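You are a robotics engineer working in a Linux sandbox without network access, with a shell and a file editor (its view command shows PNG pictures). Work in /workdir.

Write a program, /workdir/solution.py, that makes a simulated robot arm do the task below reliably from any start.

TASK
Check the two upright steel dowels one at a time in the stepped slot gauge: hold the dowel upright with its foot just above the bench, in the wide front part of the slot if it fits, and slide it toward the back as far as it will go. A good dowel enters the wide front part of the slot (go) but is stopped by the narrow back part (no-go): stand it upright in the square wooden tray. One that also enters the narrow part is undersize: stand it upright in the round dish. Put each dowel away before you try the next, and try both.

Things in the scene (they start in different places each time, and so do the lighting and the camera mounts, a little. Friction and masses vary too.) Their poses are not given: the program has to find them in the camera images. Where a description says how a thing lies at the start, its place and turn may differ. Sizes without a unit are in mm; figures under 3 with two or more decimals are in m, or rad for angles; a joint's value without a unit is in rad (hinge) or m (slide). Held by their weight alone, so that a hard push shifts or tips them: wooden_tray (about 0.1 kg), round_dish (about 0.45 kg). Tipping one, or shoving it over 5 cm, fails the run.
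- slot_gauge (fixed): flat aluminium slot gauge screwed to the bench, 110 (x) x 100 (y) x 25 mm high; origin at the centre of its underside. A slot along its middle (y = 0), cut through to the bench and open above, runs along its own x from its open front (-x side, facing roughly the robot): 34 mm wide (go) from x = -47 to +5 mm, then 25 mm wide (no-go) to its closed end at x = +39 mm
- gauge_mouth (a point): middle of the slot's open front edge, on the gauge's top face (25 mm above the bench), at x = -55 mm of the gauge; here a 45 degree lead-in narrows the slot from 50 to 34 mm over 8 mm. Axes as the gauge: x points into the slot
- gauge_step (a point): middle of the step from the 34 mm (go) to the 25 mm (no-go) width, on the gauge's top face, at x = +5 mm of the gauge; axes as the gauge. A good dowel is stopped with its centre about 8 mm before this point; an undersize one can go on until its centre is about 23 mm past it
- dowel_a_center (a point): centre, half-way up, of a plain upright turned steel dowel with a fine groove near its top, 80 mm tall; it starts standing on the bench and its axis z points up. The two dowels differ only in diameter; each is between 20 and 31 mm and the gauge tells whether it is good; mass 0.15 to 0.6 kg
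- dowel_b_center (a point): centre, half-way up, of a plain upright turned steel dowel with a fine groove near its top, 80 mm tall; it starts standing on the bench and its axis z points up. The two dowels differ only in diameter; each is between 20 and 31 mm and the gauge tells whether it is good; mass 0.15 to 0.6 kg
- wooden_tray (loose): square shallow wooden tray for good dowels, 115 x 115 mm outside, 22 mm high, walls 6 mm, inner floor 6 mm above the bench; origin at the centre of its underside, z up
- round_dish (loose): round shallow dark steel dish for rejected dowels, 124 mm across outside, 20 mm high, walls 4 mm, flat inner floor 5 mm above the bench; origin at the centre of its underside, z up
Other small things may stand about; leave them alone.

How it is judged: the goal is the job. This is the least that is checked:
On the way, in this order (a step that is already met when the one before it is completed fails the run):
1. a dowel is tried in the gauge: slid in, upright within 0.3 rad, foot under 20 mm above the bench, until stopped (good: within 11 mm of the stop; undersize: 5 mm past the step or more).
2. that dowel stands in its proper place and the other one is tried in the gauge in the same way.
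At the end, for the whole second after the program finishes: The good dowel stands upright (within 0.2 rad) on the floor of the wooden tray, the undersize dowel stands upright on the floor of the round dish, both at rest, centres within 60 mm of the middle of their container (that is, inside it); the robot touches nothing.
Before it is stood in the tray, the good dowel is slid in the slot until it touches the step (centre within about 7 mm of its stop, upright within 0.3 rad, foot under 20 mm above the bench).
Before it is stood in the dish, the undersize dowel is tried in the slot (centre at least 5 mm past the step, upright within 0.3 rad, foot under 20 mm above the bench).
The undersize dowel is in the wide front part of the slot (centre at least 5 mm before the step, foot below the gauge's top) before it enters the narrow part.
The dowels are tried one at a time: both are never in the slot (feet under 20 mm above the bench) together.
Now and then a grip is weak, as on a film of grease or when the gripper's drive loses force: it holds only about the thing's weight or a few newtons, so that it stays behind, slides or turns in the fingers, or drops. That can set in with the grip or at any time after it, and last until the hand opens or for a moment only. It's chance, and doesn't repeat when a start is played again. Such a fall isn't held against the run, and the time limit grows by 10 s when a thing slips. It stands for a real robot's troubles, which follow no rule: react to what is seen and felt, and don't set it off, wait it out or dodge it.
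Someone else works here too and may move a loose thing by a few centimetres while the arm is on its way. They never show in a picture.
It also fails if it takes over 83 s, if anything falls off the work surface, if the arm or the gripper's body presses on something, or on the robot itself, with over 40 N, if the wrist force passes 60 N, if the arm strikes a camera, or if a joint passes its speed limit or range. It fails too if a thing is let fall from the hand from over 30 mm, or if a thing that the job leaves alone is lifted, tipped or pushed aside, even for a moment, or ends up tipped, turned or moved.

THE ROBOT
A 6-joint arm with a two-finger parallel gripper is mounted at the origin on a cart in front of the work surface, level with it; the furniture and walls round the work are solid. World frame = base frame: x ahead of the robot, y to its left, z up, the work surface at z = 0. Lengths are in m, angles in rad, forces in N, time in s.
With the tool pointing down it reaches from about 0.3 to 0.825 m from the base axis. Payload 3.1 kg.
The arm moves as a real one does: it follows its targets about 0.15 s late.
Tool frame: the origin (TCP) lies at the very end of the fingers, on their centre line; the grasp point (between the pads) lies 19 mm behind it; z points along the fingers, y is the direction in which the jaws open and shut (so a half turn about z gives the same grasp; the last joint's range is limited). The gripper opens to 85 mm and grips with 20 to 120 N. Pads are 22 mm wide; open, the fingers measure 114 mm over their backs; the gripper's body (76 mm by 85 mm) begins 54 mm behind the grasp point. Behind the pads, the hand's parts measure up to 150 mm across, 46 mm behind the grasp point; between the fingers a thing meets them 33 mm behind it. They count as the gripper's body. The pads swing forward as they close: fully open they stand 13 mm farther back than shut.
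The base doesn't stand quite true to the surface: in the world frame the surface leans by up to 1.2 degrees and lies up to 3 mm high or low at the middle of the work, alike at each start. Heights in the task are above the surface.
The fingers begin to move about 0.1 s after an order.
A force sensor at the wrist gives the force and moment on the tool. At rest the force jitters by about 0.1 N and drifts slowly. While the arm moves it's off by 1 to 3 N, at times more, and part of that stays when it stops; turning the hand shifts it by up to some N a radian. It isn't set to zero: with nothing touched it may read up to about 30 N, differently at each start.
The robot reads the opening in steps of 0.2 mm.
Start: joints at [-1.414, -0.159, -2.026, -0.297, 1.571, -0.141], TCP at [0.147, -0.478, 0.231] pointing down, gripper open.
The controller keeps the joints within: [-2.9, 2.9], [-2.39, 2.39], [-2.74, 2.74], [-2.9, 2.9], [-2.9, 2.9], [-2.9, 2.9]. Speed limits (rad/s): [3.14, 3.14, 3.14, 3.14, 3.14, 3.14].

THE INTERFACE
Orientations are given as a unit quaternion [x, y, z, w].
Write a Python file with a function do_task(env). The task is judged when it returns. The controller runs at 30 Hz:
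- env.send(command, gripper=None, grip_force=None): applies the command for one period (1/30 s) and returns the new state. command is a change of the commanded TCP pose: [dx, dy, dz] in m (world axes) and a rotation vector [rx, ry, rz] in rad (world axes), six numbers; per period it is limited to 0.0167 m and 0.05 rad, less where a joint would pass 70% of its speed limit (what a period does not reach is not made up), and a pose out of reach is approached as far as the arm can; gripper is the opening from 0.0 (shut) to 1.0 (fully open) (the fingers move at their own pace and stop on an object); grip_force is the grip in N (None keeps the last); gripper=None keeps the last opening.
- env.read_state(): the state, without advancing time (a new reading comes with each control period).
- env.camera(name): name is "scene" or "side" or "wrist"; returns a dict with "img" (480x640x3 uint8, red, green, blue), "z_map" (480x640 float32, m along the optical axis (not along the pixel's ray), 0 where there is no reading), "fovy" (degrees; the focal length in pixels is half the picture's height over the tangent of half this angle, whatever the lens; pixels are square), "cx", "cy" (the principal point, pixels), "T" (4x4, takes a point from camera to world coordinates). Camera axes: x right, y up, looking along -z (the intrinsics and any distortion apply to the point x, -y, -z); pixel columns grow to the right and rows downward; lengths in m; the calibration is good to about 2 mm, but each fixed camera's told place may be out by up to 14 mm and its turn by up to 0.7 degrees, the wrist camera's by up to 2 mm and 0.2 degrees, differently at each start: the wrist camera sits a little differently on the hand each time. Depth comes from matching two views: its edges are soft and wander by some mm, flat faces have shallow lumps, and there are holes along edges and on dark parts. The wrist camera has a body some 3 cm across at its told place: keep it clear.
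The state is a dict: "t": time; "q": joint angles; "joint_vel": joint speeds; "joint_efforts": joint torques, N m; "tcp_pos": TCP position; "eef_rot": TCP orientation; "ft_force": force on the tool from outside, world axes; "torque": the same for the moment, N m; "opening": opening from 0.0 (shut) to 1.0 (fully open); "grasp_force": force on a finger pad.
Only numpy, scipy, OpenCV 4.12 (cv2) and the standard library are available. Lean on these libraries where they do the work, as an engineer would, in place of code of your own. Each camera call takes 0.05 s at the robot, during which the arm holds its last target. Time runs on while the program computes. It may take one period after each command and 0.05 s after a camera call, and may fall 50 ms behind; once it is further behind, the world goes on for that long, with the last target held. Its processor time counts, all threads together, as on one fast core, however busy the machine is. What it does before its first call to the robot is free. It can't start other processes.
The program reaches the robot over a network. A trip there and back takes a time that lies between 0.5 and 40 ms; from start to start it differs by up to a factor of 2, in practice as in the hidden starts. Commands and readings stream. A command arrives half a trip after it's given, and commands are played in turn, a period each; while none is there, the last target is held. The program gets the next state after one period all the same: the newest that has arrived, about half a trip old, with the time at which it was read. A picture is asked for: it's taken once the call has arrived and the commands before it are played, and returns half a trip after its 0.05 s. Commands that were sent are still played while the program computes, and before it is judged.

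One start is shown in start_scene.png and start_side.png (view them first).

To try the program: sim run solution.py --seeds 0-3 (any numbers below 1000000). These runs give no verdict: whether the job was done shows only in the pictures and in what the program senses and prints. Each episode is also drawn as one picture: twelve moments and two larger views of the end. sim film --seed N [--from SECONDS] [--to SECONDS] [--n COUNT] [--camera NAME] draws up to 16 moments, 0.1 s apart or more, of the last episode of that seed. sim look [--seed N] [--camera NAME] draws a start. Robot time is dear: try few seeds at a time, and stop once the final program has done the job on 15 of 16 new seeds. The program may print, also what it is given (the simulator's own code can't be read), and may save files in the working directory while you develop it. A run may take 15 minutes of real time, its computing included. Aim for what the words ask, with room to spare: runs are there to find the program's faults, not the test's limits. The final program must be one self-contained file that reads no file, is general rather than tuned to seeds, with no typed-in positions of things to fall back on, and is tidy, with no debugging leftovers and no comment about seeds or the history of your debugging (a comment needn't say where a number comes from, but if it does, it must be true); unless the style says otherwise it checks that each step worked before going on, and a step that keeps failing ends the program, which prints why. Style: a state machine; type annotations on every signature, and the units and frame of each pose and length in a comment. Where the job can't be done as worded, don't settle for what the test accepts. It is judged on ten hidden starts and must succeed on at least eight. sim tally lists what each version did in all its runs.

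View /workdir/start_scene.png

View /workdir/start_side.png

```bash
cd /workdir; ls -la; sim --help; sim run --help; sim look --help; python3 --version; nproc
```

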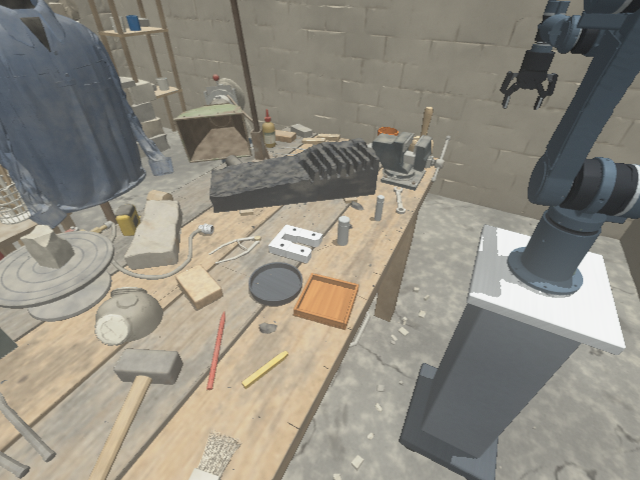

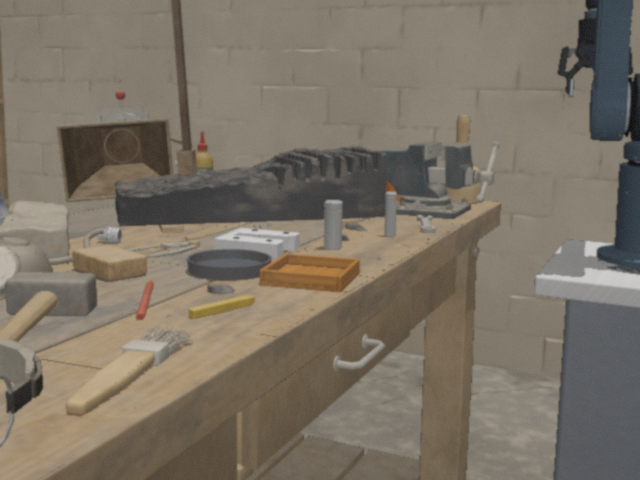

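```text
total 848
drwxr-xr-x  3 agent agent   4096 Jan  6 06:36 .
drwxr-xr-x 23 root  root    4096 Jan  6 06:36 ..
drwxr-xr-x  2 agent agent   4096 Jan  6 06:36 pics
-rw-r--r--  1 agent agent 422496 Jan  1  1970 start_scene.png
-rw-r--r--  1 agent agent 429617 Jan  1  1970 start_side.png
usage: sim [-h] {run,look,film,tally} ...

positional arguments:
  {run,look,film,tally}

options:
  -h, --help            show this help message and exit
usage: sim run [-h] [--seeds SEEDS] [--film] program

positional arguments:
  program

options:
  -h, --help     show this help message and exit
  --seeds SEEDS
  --film
usage: sim look [-h] [--seed SEED] [--camera CAMERA]

options:
  -h, --help       show this help message and exit
  --seed SEED
  --camera CAMERA
Python 3.13.15
4
```

```bash
cd /workdir; for s in 1 2 3 4; do sim look --seed $s --camera scene; done; sim look --seed 1 --camera wrist; ls pics; python3 -c "import numpy, scipy, cv2; print(numpy.__version__, scipy.__version__, cv2.__version__)"; python3 -c "import matplotlib"
```

```text
picture: /workdir/pics/look_1.png
picture: /workdir/pics/look_2.png
picture: /workdir/pics/look_3.png
picture: /workdir/pics/look_4.png
picture: /workdir/pics/look_5.png
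look_1.png
look_2.png
look_3.png
look_4.png
look_5.png
2.3.5 1.16.1 4.12.0
Traceback (most recent call last):
  File "<string>", line 1, in <module>
    import matplotlib
ModuleNotFoundError: No module named 'matplotlib'
```

```bash
cd /workdir; python3 -c "
import cv2,numpy as np
a=[cv2.imread(f'pics/look_{i}.png') for i in range(1,6)]
print([x.shape for x in a])
cv2.imwrite('m.png',np.vstack([np.hstack(a[:2]),np.hstack(a[2:4])]))"
```

View /workdir/m.png

View /workdir/pics/look_5.png

```text
[(480, 640, 3), (480, 640, 3), (480, 640, 3), (480, 640, 3), (480, 640, 3)]
```

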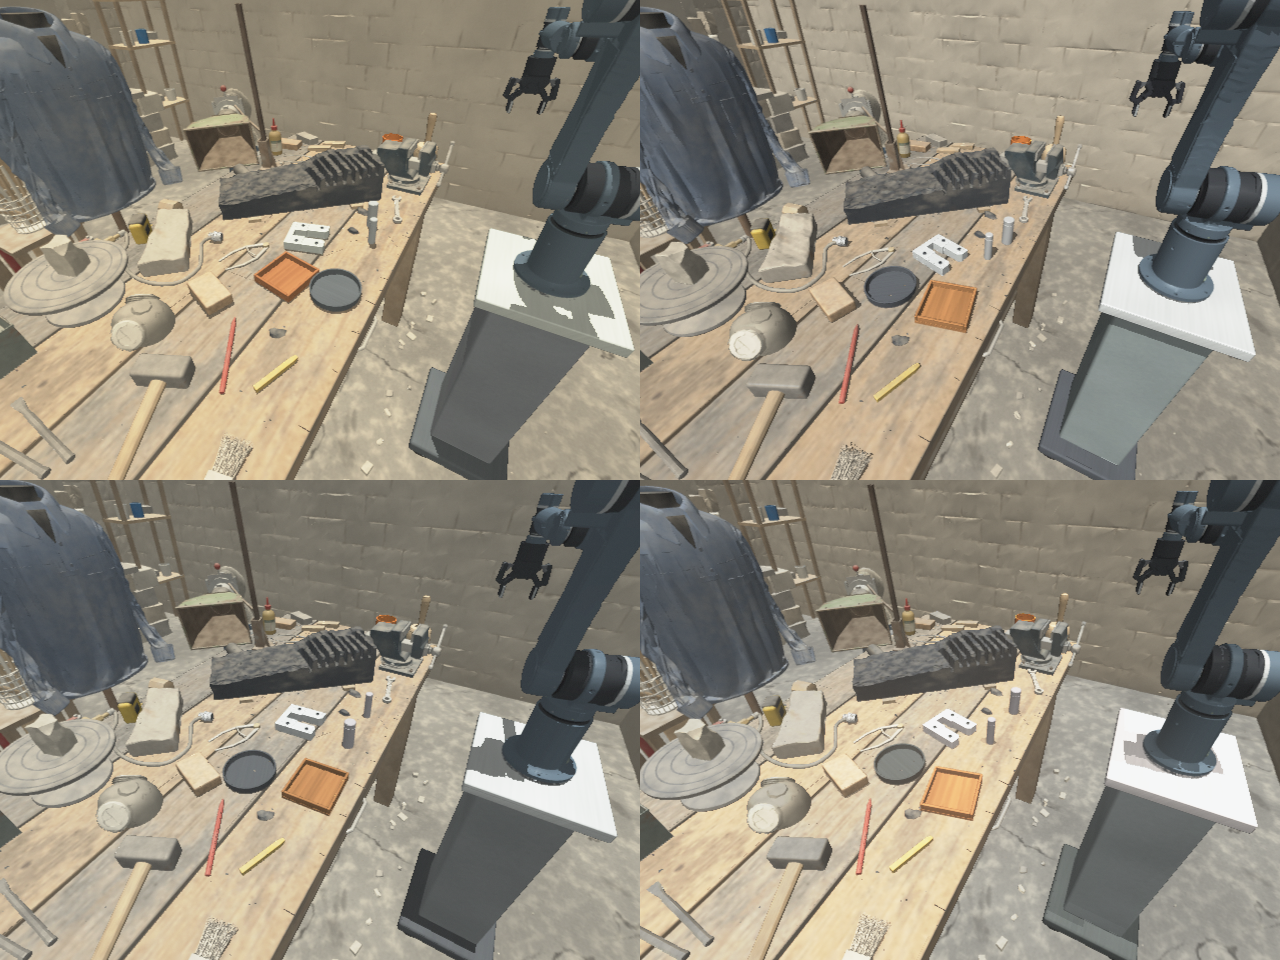

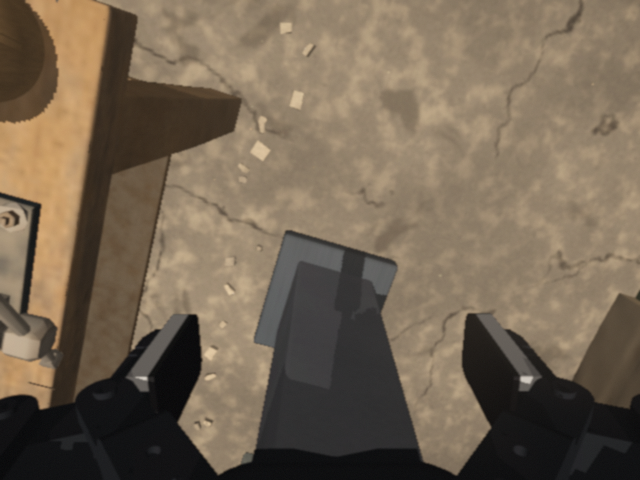

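```bash
cd /workdir; mkdir -p d; cat > p0.py <<'E'
import pickle, numpy as np, os, glob
def do_task(env):
    s=env.read_state(); print(s)
    d={n:env.camera(n) for n in ("scene","side","wrist")}
    for n,c in d.items(): print(n,{k:v for k,v in c.items() if k not in("img","z_map")})
    d['s']=s
    pickle.dump(d,open(f'/workdir/d/s0_{len(glob.glob("/workdir/d/s0_*"))}.pkl','wb'))
E
sim run p0.py --seeds 0; ls d
```

```text
seed 0: ran (1.56 s, 0.07 s of it while the program computed)
  peaks (forces smoothed over 0.04 s; joint_speed as a share of its limit): {'wrist_N': 0.08, 'joint_speed': 0.0}
  printed:
    {'t': 0.0, 'q': array([-1.4093907 , -0.15853346, -2.02640797, -0.28905493,  1.57432193,
           -0.14105381]), 'joint_vel': array([ 1.16968748e-05, -1.09540210e-03, -1.11559868e-04, -6.06589686e-04,
           -1.35989307e-03,  4.75445987e-05]), 'joint_efforts': array([-2.53859717e-01, -2.36441193e+01,  2.76037292e+01, -4.60043095e+00,
           -1.65117436e-02,  1.82278144e-03]), 'tcp_pos': array([ 0.14943754, -0.4753127 ,  0.22956023]), 'eef_rot': array([ 0.80555275, -0.59250786, -0.00163163, -0.00406672]), 'ft_force': array([ 2.43989352,  4.55839445, -7.6269487 ]), 'torque': array([ 0.15124918, -0.0100017 ,  0.04290249]), 'grasp_force': 0.0, 'opening': 1.0004683840749413}
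    scene {'fovy': 73.09455595592313, 'cx': 322.9838005741946, 'cy': 239.40500250021307, 'T': array([[-0.91226334,  0.22351022, -0.34324741,  0.20333535],
           [-0.40810082, -0.56770267,  0.71495972,  0.7505998 ],
           [-0.03506167,  0.79231109,  0.60910903,  0.56254605],
           [ 0.        ,  0.        ,  0.        ,  1.        ]])}
    side {'fovy': 33.32486495719556, 'cx': 305.81917665816127, 'cy': 216.799535889568, 'T': array([[-0.90031347,  0.04256849, -0.43315537, -0.06859923],
           [-0.43434993, -0.15156153,  0.8879016 ,  1.34582062],
           [-0.02785307,  0.98753077,  0.15494251,  0.24880074],
           [ 0.        ,  0.        ,  0.        ,  1.        ]])}
    wrist {'fovy': 56.818735756532504, 'cx': 326.17042393285163, 'cy': 236.4866132296548, 'T': array([[-0.95473106,  0.28572375,  0.08276804,  0.1739054 ],
           [-0.29745048, -0.9137531 , -0.27672819, -0.54351519],
           [-0.00343826, -0.28882039,  0.95737713,  0.37189487],
           [ 0.        ,  0.        ,  0.        ,  1.        ]])}
1 run
s0_0.pkl
```

```bash
cd /workdir; cat > u.py <<'E'
import pickle, numpy as np, cv2
from scipy.spatial.transform import Rotation as R
np.set_printoptions(precision=4,suppress=True,linewidth=160)
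def cloud(c):
    z=c['z_map']; f=240/np.tan(np.radians(c['fovy'])/2)
    v,u=np.mgrid[:480,:640]
    p=np.stack([(u-c['cx'])/f*z,-(v-c['cy'])/f*z,-z],-1)
    return p@c['T'][:3,:3].T+c['T'][:3,3], z>0
def top(c,x0=.1,x1=1.0,y0=-.65,y1=.55,res=.002,zmax=.15):
    P,ok=cloud(c); p=P[ok]; col=c['img'][ok]
    o=np.argsort(p[:,2]); p=p[o]; col=col[o]
    H=int((x1-x0)/res); W=int((y1-y0)/res)
    i=((x1-p[:,0])/res).astype(int); j=((y1-p[:,1])/res).astype(int)
    m=(i>=0)&(i<H)&(j>=0)&(j<W)&(p[:,2]>-.05)
    a=np.zeros((H,W,3),np.uint8); b=a.copy()
    a[i[m],j[m]]=col[m][:,::-1]
    b[i[m],j[m]]=cv2.applyColorMap(np.clip((p[m,2]+.02)/zmax*255,0,255).astype(np.uint8)[:,None],cv2.COLORMAP_TURBO)[:,0]
    return np.hstack([a,b])
def hmap(c,lo=-.015,hi=.1):
    P,ok=cloud(c)
    b=cv2.applyColorMap(np.clip((P[...,2]-lo)/(hi-lo)*255,0,255).astype(np.uint8),cv2.COLORMAP_TURBO); b[~ok]=0
    return np.hstack([c['img'][...,::-1],b])
E
python3 -c "
from u import *
d=pickle.load(open('d/s0_0.pkl','rb'))
cv2.imwrite('m.png',np.vstack([hmap(d['scene']),hmap(d['side']),hmap(d['wrist'])]))
cv2.imwrite('m2.png',top(d['scene']))
s=d['s'];Rt=R.from_quat(s['eef_rot']).as_matrix();T=d['wrist']['T']
print(Rt);print(Rt.T@T[:3,:3],Rt.T@(T[:3,3]-s['tcp_pos']))
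z=d['wrist']['z_map'];print(z[z>0].min())
"
```

View /workdir/m.png

View /workdir/m2.png

```text
[[ 0.2979 -0.9546  0.0022]
 [-0.9546 -0.2978  0.0085]
 [-0.0074 -0.0046 -1.    ]]
[[-0.0004  0.9595  0.2817]
 [ 1.      0.0007 -0.001 ]
 [-0.0012  0.2817 -0.9595]] [ 0.0713 -0.0037 -0.1429]
0.06761518
```

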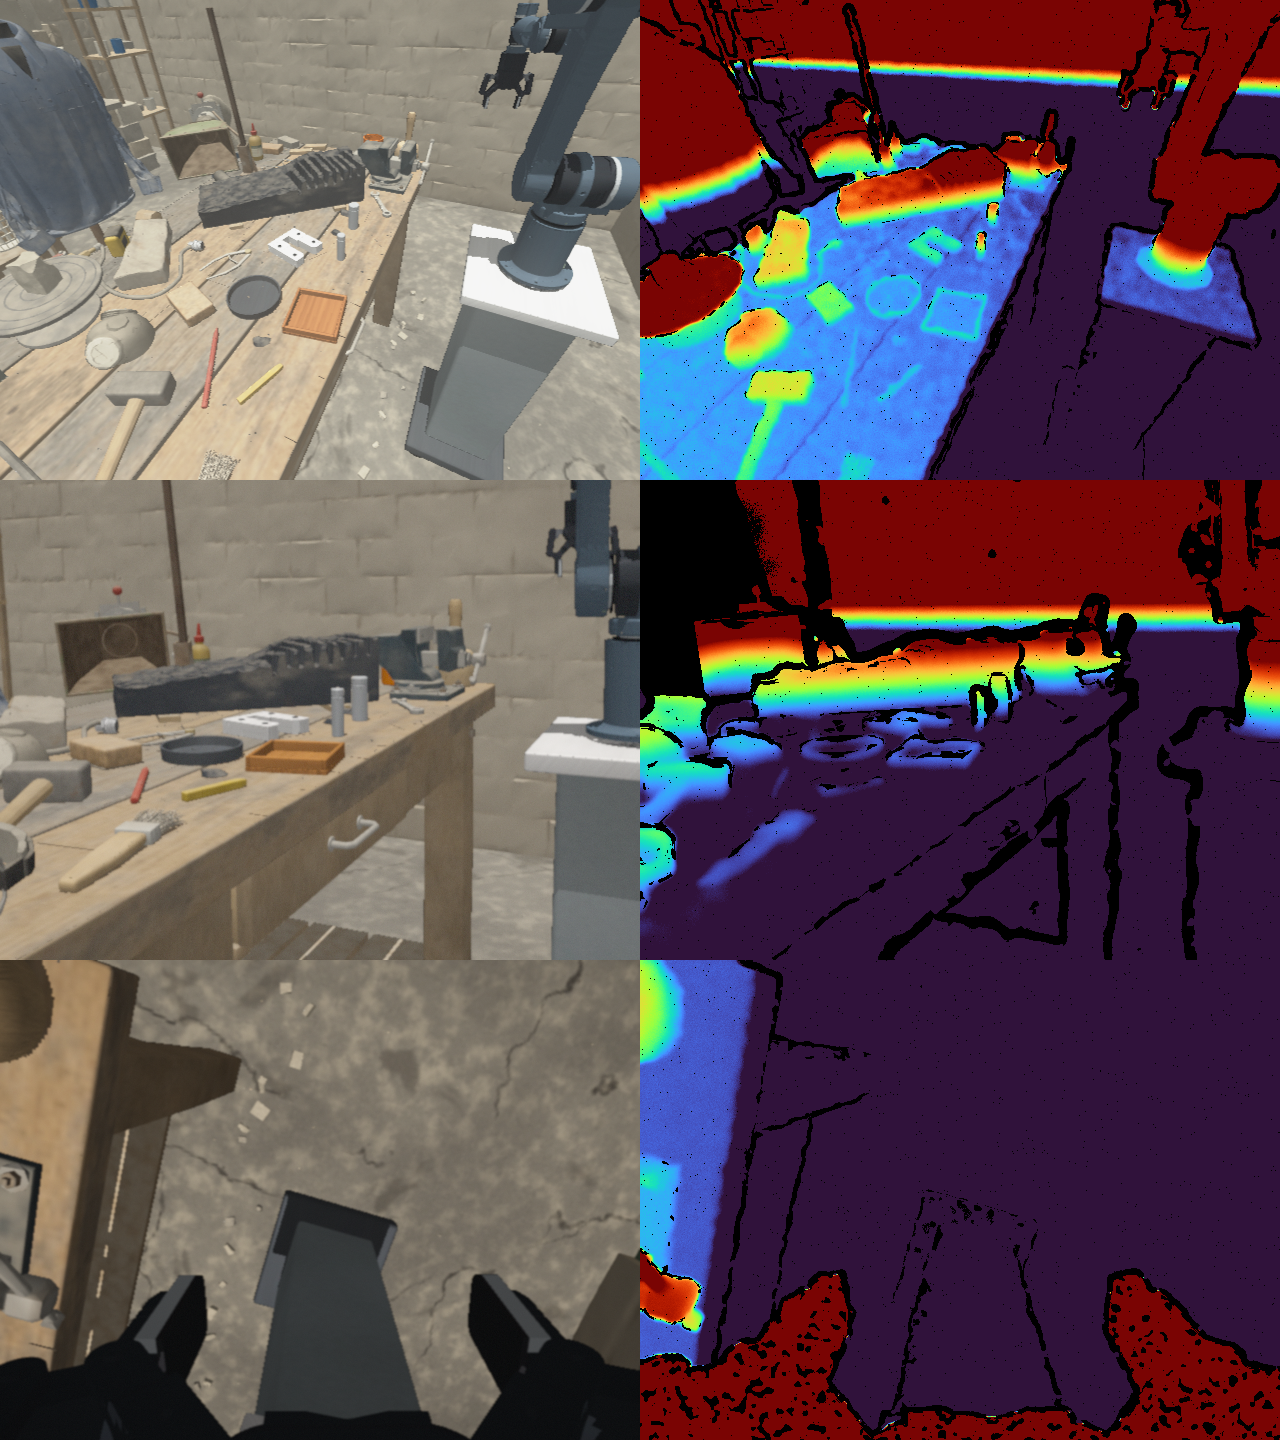

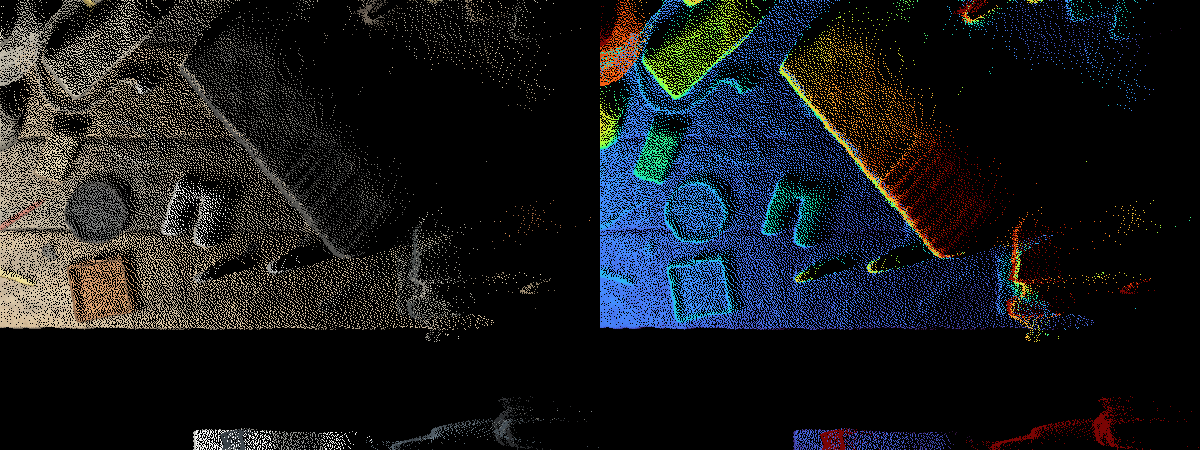

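```bash
cd /workdir; cat > p1.py <<'E'
import pickle, numpy as np, os, glob
from scipy.spatial.transform import Rotation as R
def down(yaw): return R.from_euler('z',yaw)*R.from_euler('x',np.pi)
def do_task(env):
    s=env.read_state(); log=[]
    d={'scene':env.camera('scene'),'side':env.camera('side'),'w':[]}
    cp=s['tcp_pos'].copy(); cr=R.from_quat(s['eef_rot'])
    def move(p,r,T,hold=15):
        nonlocal cp,cr,s
        p=np.array(p); n=int(T*30); dp=p-cp; dr=(r*cr.inv()).as_rotvec()
        u=np.linspace(0,1,n+1); u=u*u*(3-2*u)
        for k in np.diff(u):
            s=env.send(np.r_[dp*k,dr*k]); cp=cp+dp*k; log.append((cp,s))
        cr=r
        for _ in range(hold): s=env.send(np.zeros(6)); log.append((cp,s))
        print(np.round(s['t'],2),np.round((s['tcp_pos']-p)*1000,2),np.round((R.from_quat(s['eef_rot'])*r.inv()).as_rotvec(),4),s['q'].round(2),s['ft_force'].round(2))
    def snap(): d['w'].append((env.camera('wrist'),env.read_state()))
    move([.42,-.25,.33],down(-.6),1.4,0)
    move([.52,.05,.33],down(0),1.2); snap()
    move([.52,.2,.40],down(0),1.0); snap()
    move([.52,.33,.25],down(0),1.0); snap()
    move([.55,.16,.16],down(0),1.0); snap()
    move([.45,.07,.16],down(0),1.0); snap()
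    d['log']=log
    pickle.dump(d,open(f'/workdir/d/s1_{len(glob.glob("/workdir/d/s1_*"))}.pkl','wb'))
E
sim run p1.py --seeds 0; python3 -c "
from u import *
d=pickle.load(open('d/s1_0.pkl','rb'))
cv2.imwrite('m.png',np.vstack([hmap(w[0]) for w in d['w'][:3]]))
cv2.imwrite('m2.png',np.vstack([hmap(w[0]) for w in d['w'][3:]]))"
```

View /workdir/m.png

View /workdir/m2.png

```text
seed 0: ran (10.85 s)
  peaks (forces smoothed over 0.04 s; joint_speed as a share of its limit): {'wrist_N': 3.13, 'joint_speed': 0.26}
  printed:
    1.52 [-12.52  -8.29   0.29] [-0.008  -0.0105 -0.0233] [-0.71 -0.27 -1.84 -0.01  1.57 -0.09] [ 1.95  5.63 -7.14]
    3.22 [-2.97 -2.84  1.65] [-0.0044 -0.0068 -0.005 ] [-0.04 -0.15 -1.74 -0.02  1.57 -0.04] [ 2.    4.18 -7.81]
    4.79 [-3.01 -1.71  1.76] [-0.0032 -0.0073 -0.0034] [ 0.24 -0.03 -1.43  0.17  1.57  0.24] [ 1.72  4.2  -7.74]
    6.36 [-2.6  -2.52  2.28] [-0.0031 -0.0075 -0.005 ] [ 0.45  0.16 -1.65 -0.24  1.56  0.46] [ 1.87  4.38 -7.81]
    7.92 [-2.58 -2.98  1.99] [-0.0054 -0.0081 -0.005 ] [ 0.16  0.14 -1.95 -0.52  1.56  0.16] [ 1.96  4.81 -7.53]
    9.48 [-2.52 -2.71  1.78] [-0.0049 -0.0079 -0.0046] [-0.   -0.22 -2.3  -0.51  1.57  0.  ] [ 1.86  4.37 -7.54]
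seed 0 drawn, picture: /workdir/pics/film_2_0.png
1 run
```

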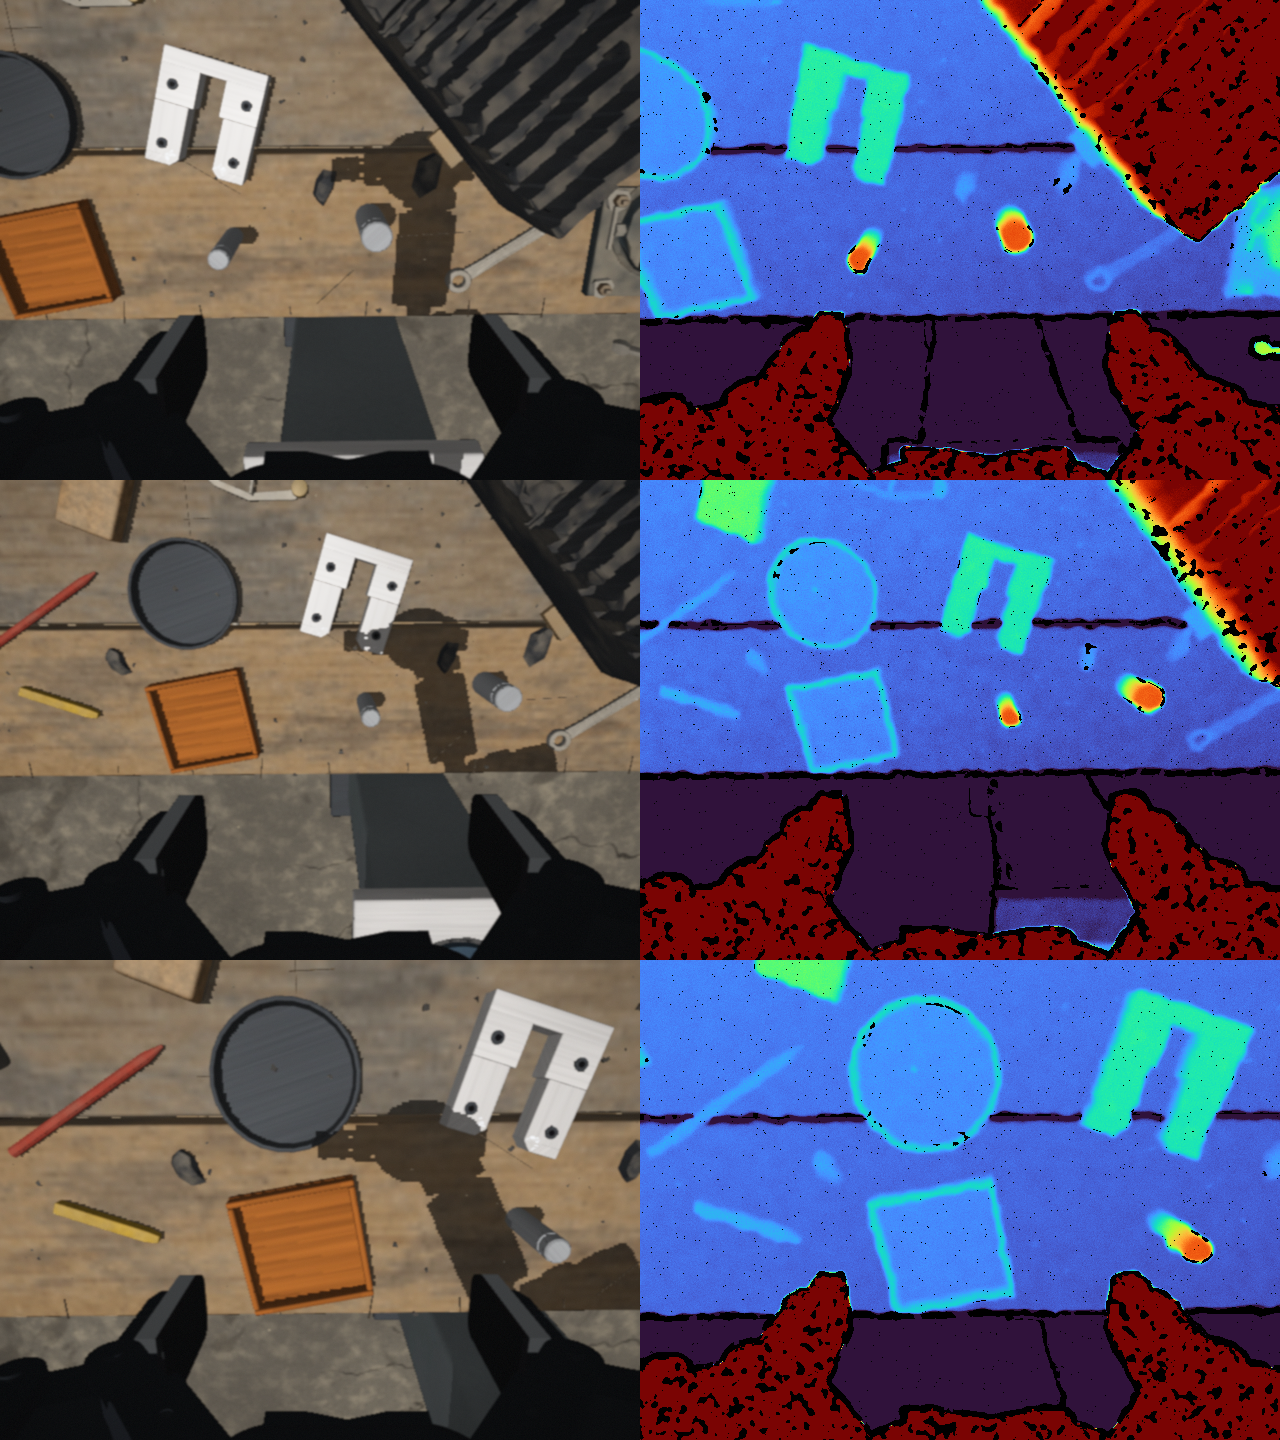

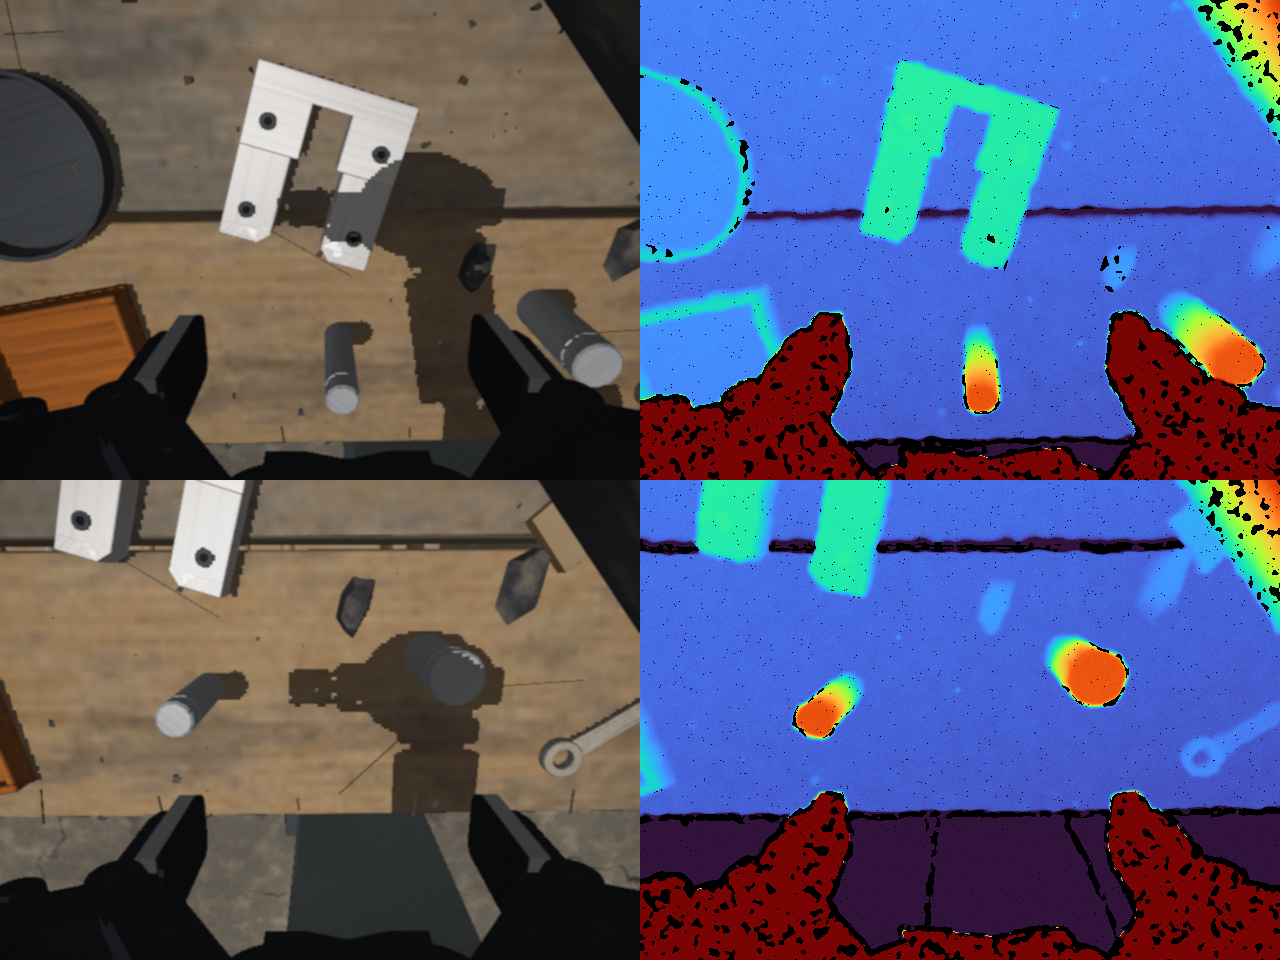

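```bash
cd /workdir; cat > a1.py <<'E'
from u import *
d=pickle.load(open('d/s1_0.pkl','rb'))
for c,s in d['w']:
    P,ok=cloud(c); p=P[ok]; q=p[np.abs(p[:,2])<.015]
    for th in (.006,.003,.002,.0015,.0015):
        A=np.c_[q[:,0]-.5,q[:,1]-.15,np.ones(len(q))]; k=np.linalg.lstsq(A,q[:,2],rcond=None)[0]; r=A@k-q[:,2]; q=q[np.abs(r)<th]
    h=p[:,2]-np.c_[p[:,0]-.5,p[:,1]-.15,np.ones(len(p))]@k
    out=[]
    for c0 in ([.44,.14],[.46,0.]):
        m=(np.hypot(*(p[:,:2]-c0).T)<.04)&(h>.077)&(h<.085)
        if m.sum()>20: out.append(np.r_[p[m,:2].mean(0),np.median(h[m])]*1000)
    m=(np.hypot(*(p[:,:2]-[.575,.16]).T)<.075)&(h>.022)&(h<.03)
    Rt=R.from_quat(s['eef_rot']).as_matrix();T=c['T']
    print(k,r.std().round(5),out,np.median(h[m]),Rt.T@(T[:3,3]-s['tcp_pos']))
for cp,s in d['log'][60:140:2]: print(round(s['t'],3),(s['tcp_pos']-cp)*1000,s['ft_force'],s['torque'])
E
python3 a1.py
```

View /workdir/pics/film_2_0.png

```text
[ 0.0179  0.0062 -0.0009] 0.00074 [array([452.8195, 151.035 ,  79.5996]), array([474.3209,   3.5918,  80.2255])] 0.025072191736171756 [ 0.0713 -0.0037 -0.1427]
[ 0.0181  0.0062 -0.0017] 0.00077 [array([453.2523, 153.3262,  80.0302]), array([475.0767,   2.8688,  79.6887])] 0.025113444816178544 [ 0.0713 -0.0037 -0.1428]
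[ 0.0172  0.0065 -0.0017] 0.00071 [array([452.9503, 151.9777,  79.7268])] 0.02507545718953211 [ 0.0712 -0.0039 -0.1429]
[ 0.0179  0.0064 -0.0008] 0.00067 [array([453.6066, 151.5959,  79.9083]), array([475.1911,   3.1232,  80.0138])] 0.02513022017078147 [ 0.0713 -0.0037 -0.1428]
[ 0.0164  0.0057 -0.0006] 0.00067 [array([452.7582, 149.7035,  80.1654]), array([473.9243,   2.8041,  80.1121])] 0.025320240114687097 [ 0.0713 -0.0037 -0.1427]
2.158 [-19.7682 -63.3317   4.5236] [ 1.1878  4.2466 -8.1981] [ 0.0909 -0.0438  0.0181]
2.225 [-20.5708 -63.5509   4.4562] [ 0.8192  3.7119 -6.8664] [ 0.0935 -0.008   0.0113]
2.292 [-21.5477 -62.1556   2.5554] [ 2.921   5.2551 -7.1287] [ 0.1165 -0.0048  0.0108]
2.358 [-21.7927 -59.6671   0.751 ] [ 1.0907  4.8601 -8.4762] [ 0.1066 -0.0242  0.0088]
2.425 [-20.7181 -55.7662   0.638 ] [ 2.0832  4.7294 -8.9367] [ 0.1093 -0.0385  0.0053]
2.492 [-18.9398 -49.7236   0.7591] [ 0.4775  4.7132 -8.3526] [ 0.1032 -0.041   0.0039]
2.558 [-16.8584 -40.8478   0.7238] [ 1.7744  4.8014 -6.9291] [ 0.1077 -0.0458  0.0006]
2.625 [-14.3892 -32.5269   0.712 ] [ 2.2068  4.142  -7.7599] [ 0.1113 -0.0379 -0.0025]
2.692 [-11.5484 -22.644    0.5603] [ 1.2875  4.81   -8.0919] [ 0.1064 -0.0359  0.0019]
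2.758 [ -8.4243 -12.7545   0.5215] [ 2.9621  7.1005 -8.783 ] [ 0.2134 -0.0556 -0.0092]
2.825 [-6.09   -6.7222  0.7607] [ 1.7674  5.5548 -7.5996] [ 0.1487 -0.0532 -0.0008]
2.892 [-4.6976 -4.097   1.1363] [ 1.8979  4.1426 -7.4641] [ 0.1139 -0.0485 -0.0037]
2.958 [-3.9375 -3.1619  1.3589] [ 1.8811  4.5339 -7.5299] [ 0.0998 -0.0412 -0.0041]
3.025 [-3.5221 -2.8866  1.5087] [ 1.8625  4.2403 -7.5175] [ 0.0919 -0.0385 -0.0034]
3.092 [-3.2449 -2.8363  1.591 ] [ 2.0402  4.6893 -7.7668] [ 0.0925 -0.046  -0.0054]
3.158 [-3.0841 -2.8326  1.6207] [ 1.8822  4.3204 -8.0347] [ 0.0848 -0.0416 -0.0063]
3.225 [-2.975  -2.8392  1.6481] [ 1.9972  4.1806 -7.8137] [ 0.0892 -0.0369 -0.0014]
3.358 [-2.8446 -4.6912  0.772 ] [ 1.8764  4.1791 -7.8787] [ 0.0758 -0.0323 -0.0085]
3.425 [-2.6758 -9.6669 -1.4597] [ 1.5866  4.129  -7.9343] [ 0.0793 -0.0249  0.0005]
3.492 [ -1.8454 -16.9347  -3.7388] [ 1.6449  4.6951 -8.5236] [ 0.0896 -0.0112 -0.0095]
3.558 [ -1.0542 -25.9596  -5.7658] [ 1.9882  2.7834 -8.2033] [ 0.0565 -0.0215 -0.0073]
3.625 [ -1.3401 -31.6042  -8.4937] [ 1.098   3.4595 -9.5689] [ 0.0481 -0.0272 -0.0051]
3.692 [ -1.5011 -34.5771 -10.4613] [ 1.5731  2.9754 -7.7257] [ 0.0509 -0.0239  0.003 ]
3.758 [ -1.398  -36.7976 -11.6922] [ 2.3063  4.0428 -7.1857] [ 0.0932 -0.0254 -0.0033]
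3.825 [ -1.2705 -38.1509 -12.409 ] [ 3.1901  3.7749 -7.5137] [ 0.0781 -0.0293 -0.0052]
3.892 [ -1.1487 -38.4908 -12.6512] [ 2.2876  4.2307 -8.7318] [ 0.0946 -0.0303 -0.0015]
3.958 [ -1.0462 -37.6874 -12.241 ] [ 1.398   5.1883 -8.1743] [ 0.0998 -0.0329 -0.0055]
4.025 [ -0.9608 -35.7235 -11.3787] [ 1.1999  5.5017 -7.437 ] [ 0.1081 -0.0401 -0.0014]
4.092 [ -0.9288 -32.5642  -9.8803] [ 2.0651  3.8291 -7.2627] [ 0.1137 -0.0267  0.0019]
4.158 [ -0.9936 -28.0309  -7.9294] [ 2.081   2.5506 -8.1028] [ 0.1154 -0.029  -0.0046]
4.225 [ -1.2839 -21.6987  -5.3764] [ 2.1886  3.5074 -7.0449] [ 0.1082 -0.0449 -0.0042]
4.292 [ -2.0026 -13.212   -2.3043] [ 1.6818  4.766  -7.282 ] [ 0.1154 -0.0492 -0.0065]
4.358 [-3.5768 -3.5564  0.1427] [ 0.7853  6.0257 -8.4643] [ 0.2103  0.0225 -0.005 ]
4.425 [-3.192  -2.1347  1.3456] [ 1.5698  4.2978 -7.715 ] [ 0.0891 -0.0426 -0.0044]
4.492 [-3.1281 -1.6243  1.4735] [ 1.7387  4.7832 -7.9326] [ 0.1048 -0.0313 -0.0031]
4.558 [-3.007  -1.6557  1.5845] [ 1.9749  4.4932 -7.8333] [ 0.0763 -0.0305 -0.008 ]
4.625 [-3.003  -1.6614  1.6606] [ 1.74    4.2694 -7.744 ] [ 0.09   -0.0284 -0.0041]
4.692 [-2.9892 -1.6807  1.7069] [ 1.6829  4.1896 -7.7005] [ 0.0822 -0.032  -0.0031]
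4.758 [-3.0189 -1.6489  1.7581] [ 1.6873  4.281  -7.7759] [ 0.0862 -0.0317 -0.0051]
4.892 [-3.0144 -2.1257  2.2732] [ 1.783   4.2757 -7.7942] [ 0.0879 -0.0271  0.0017]
```

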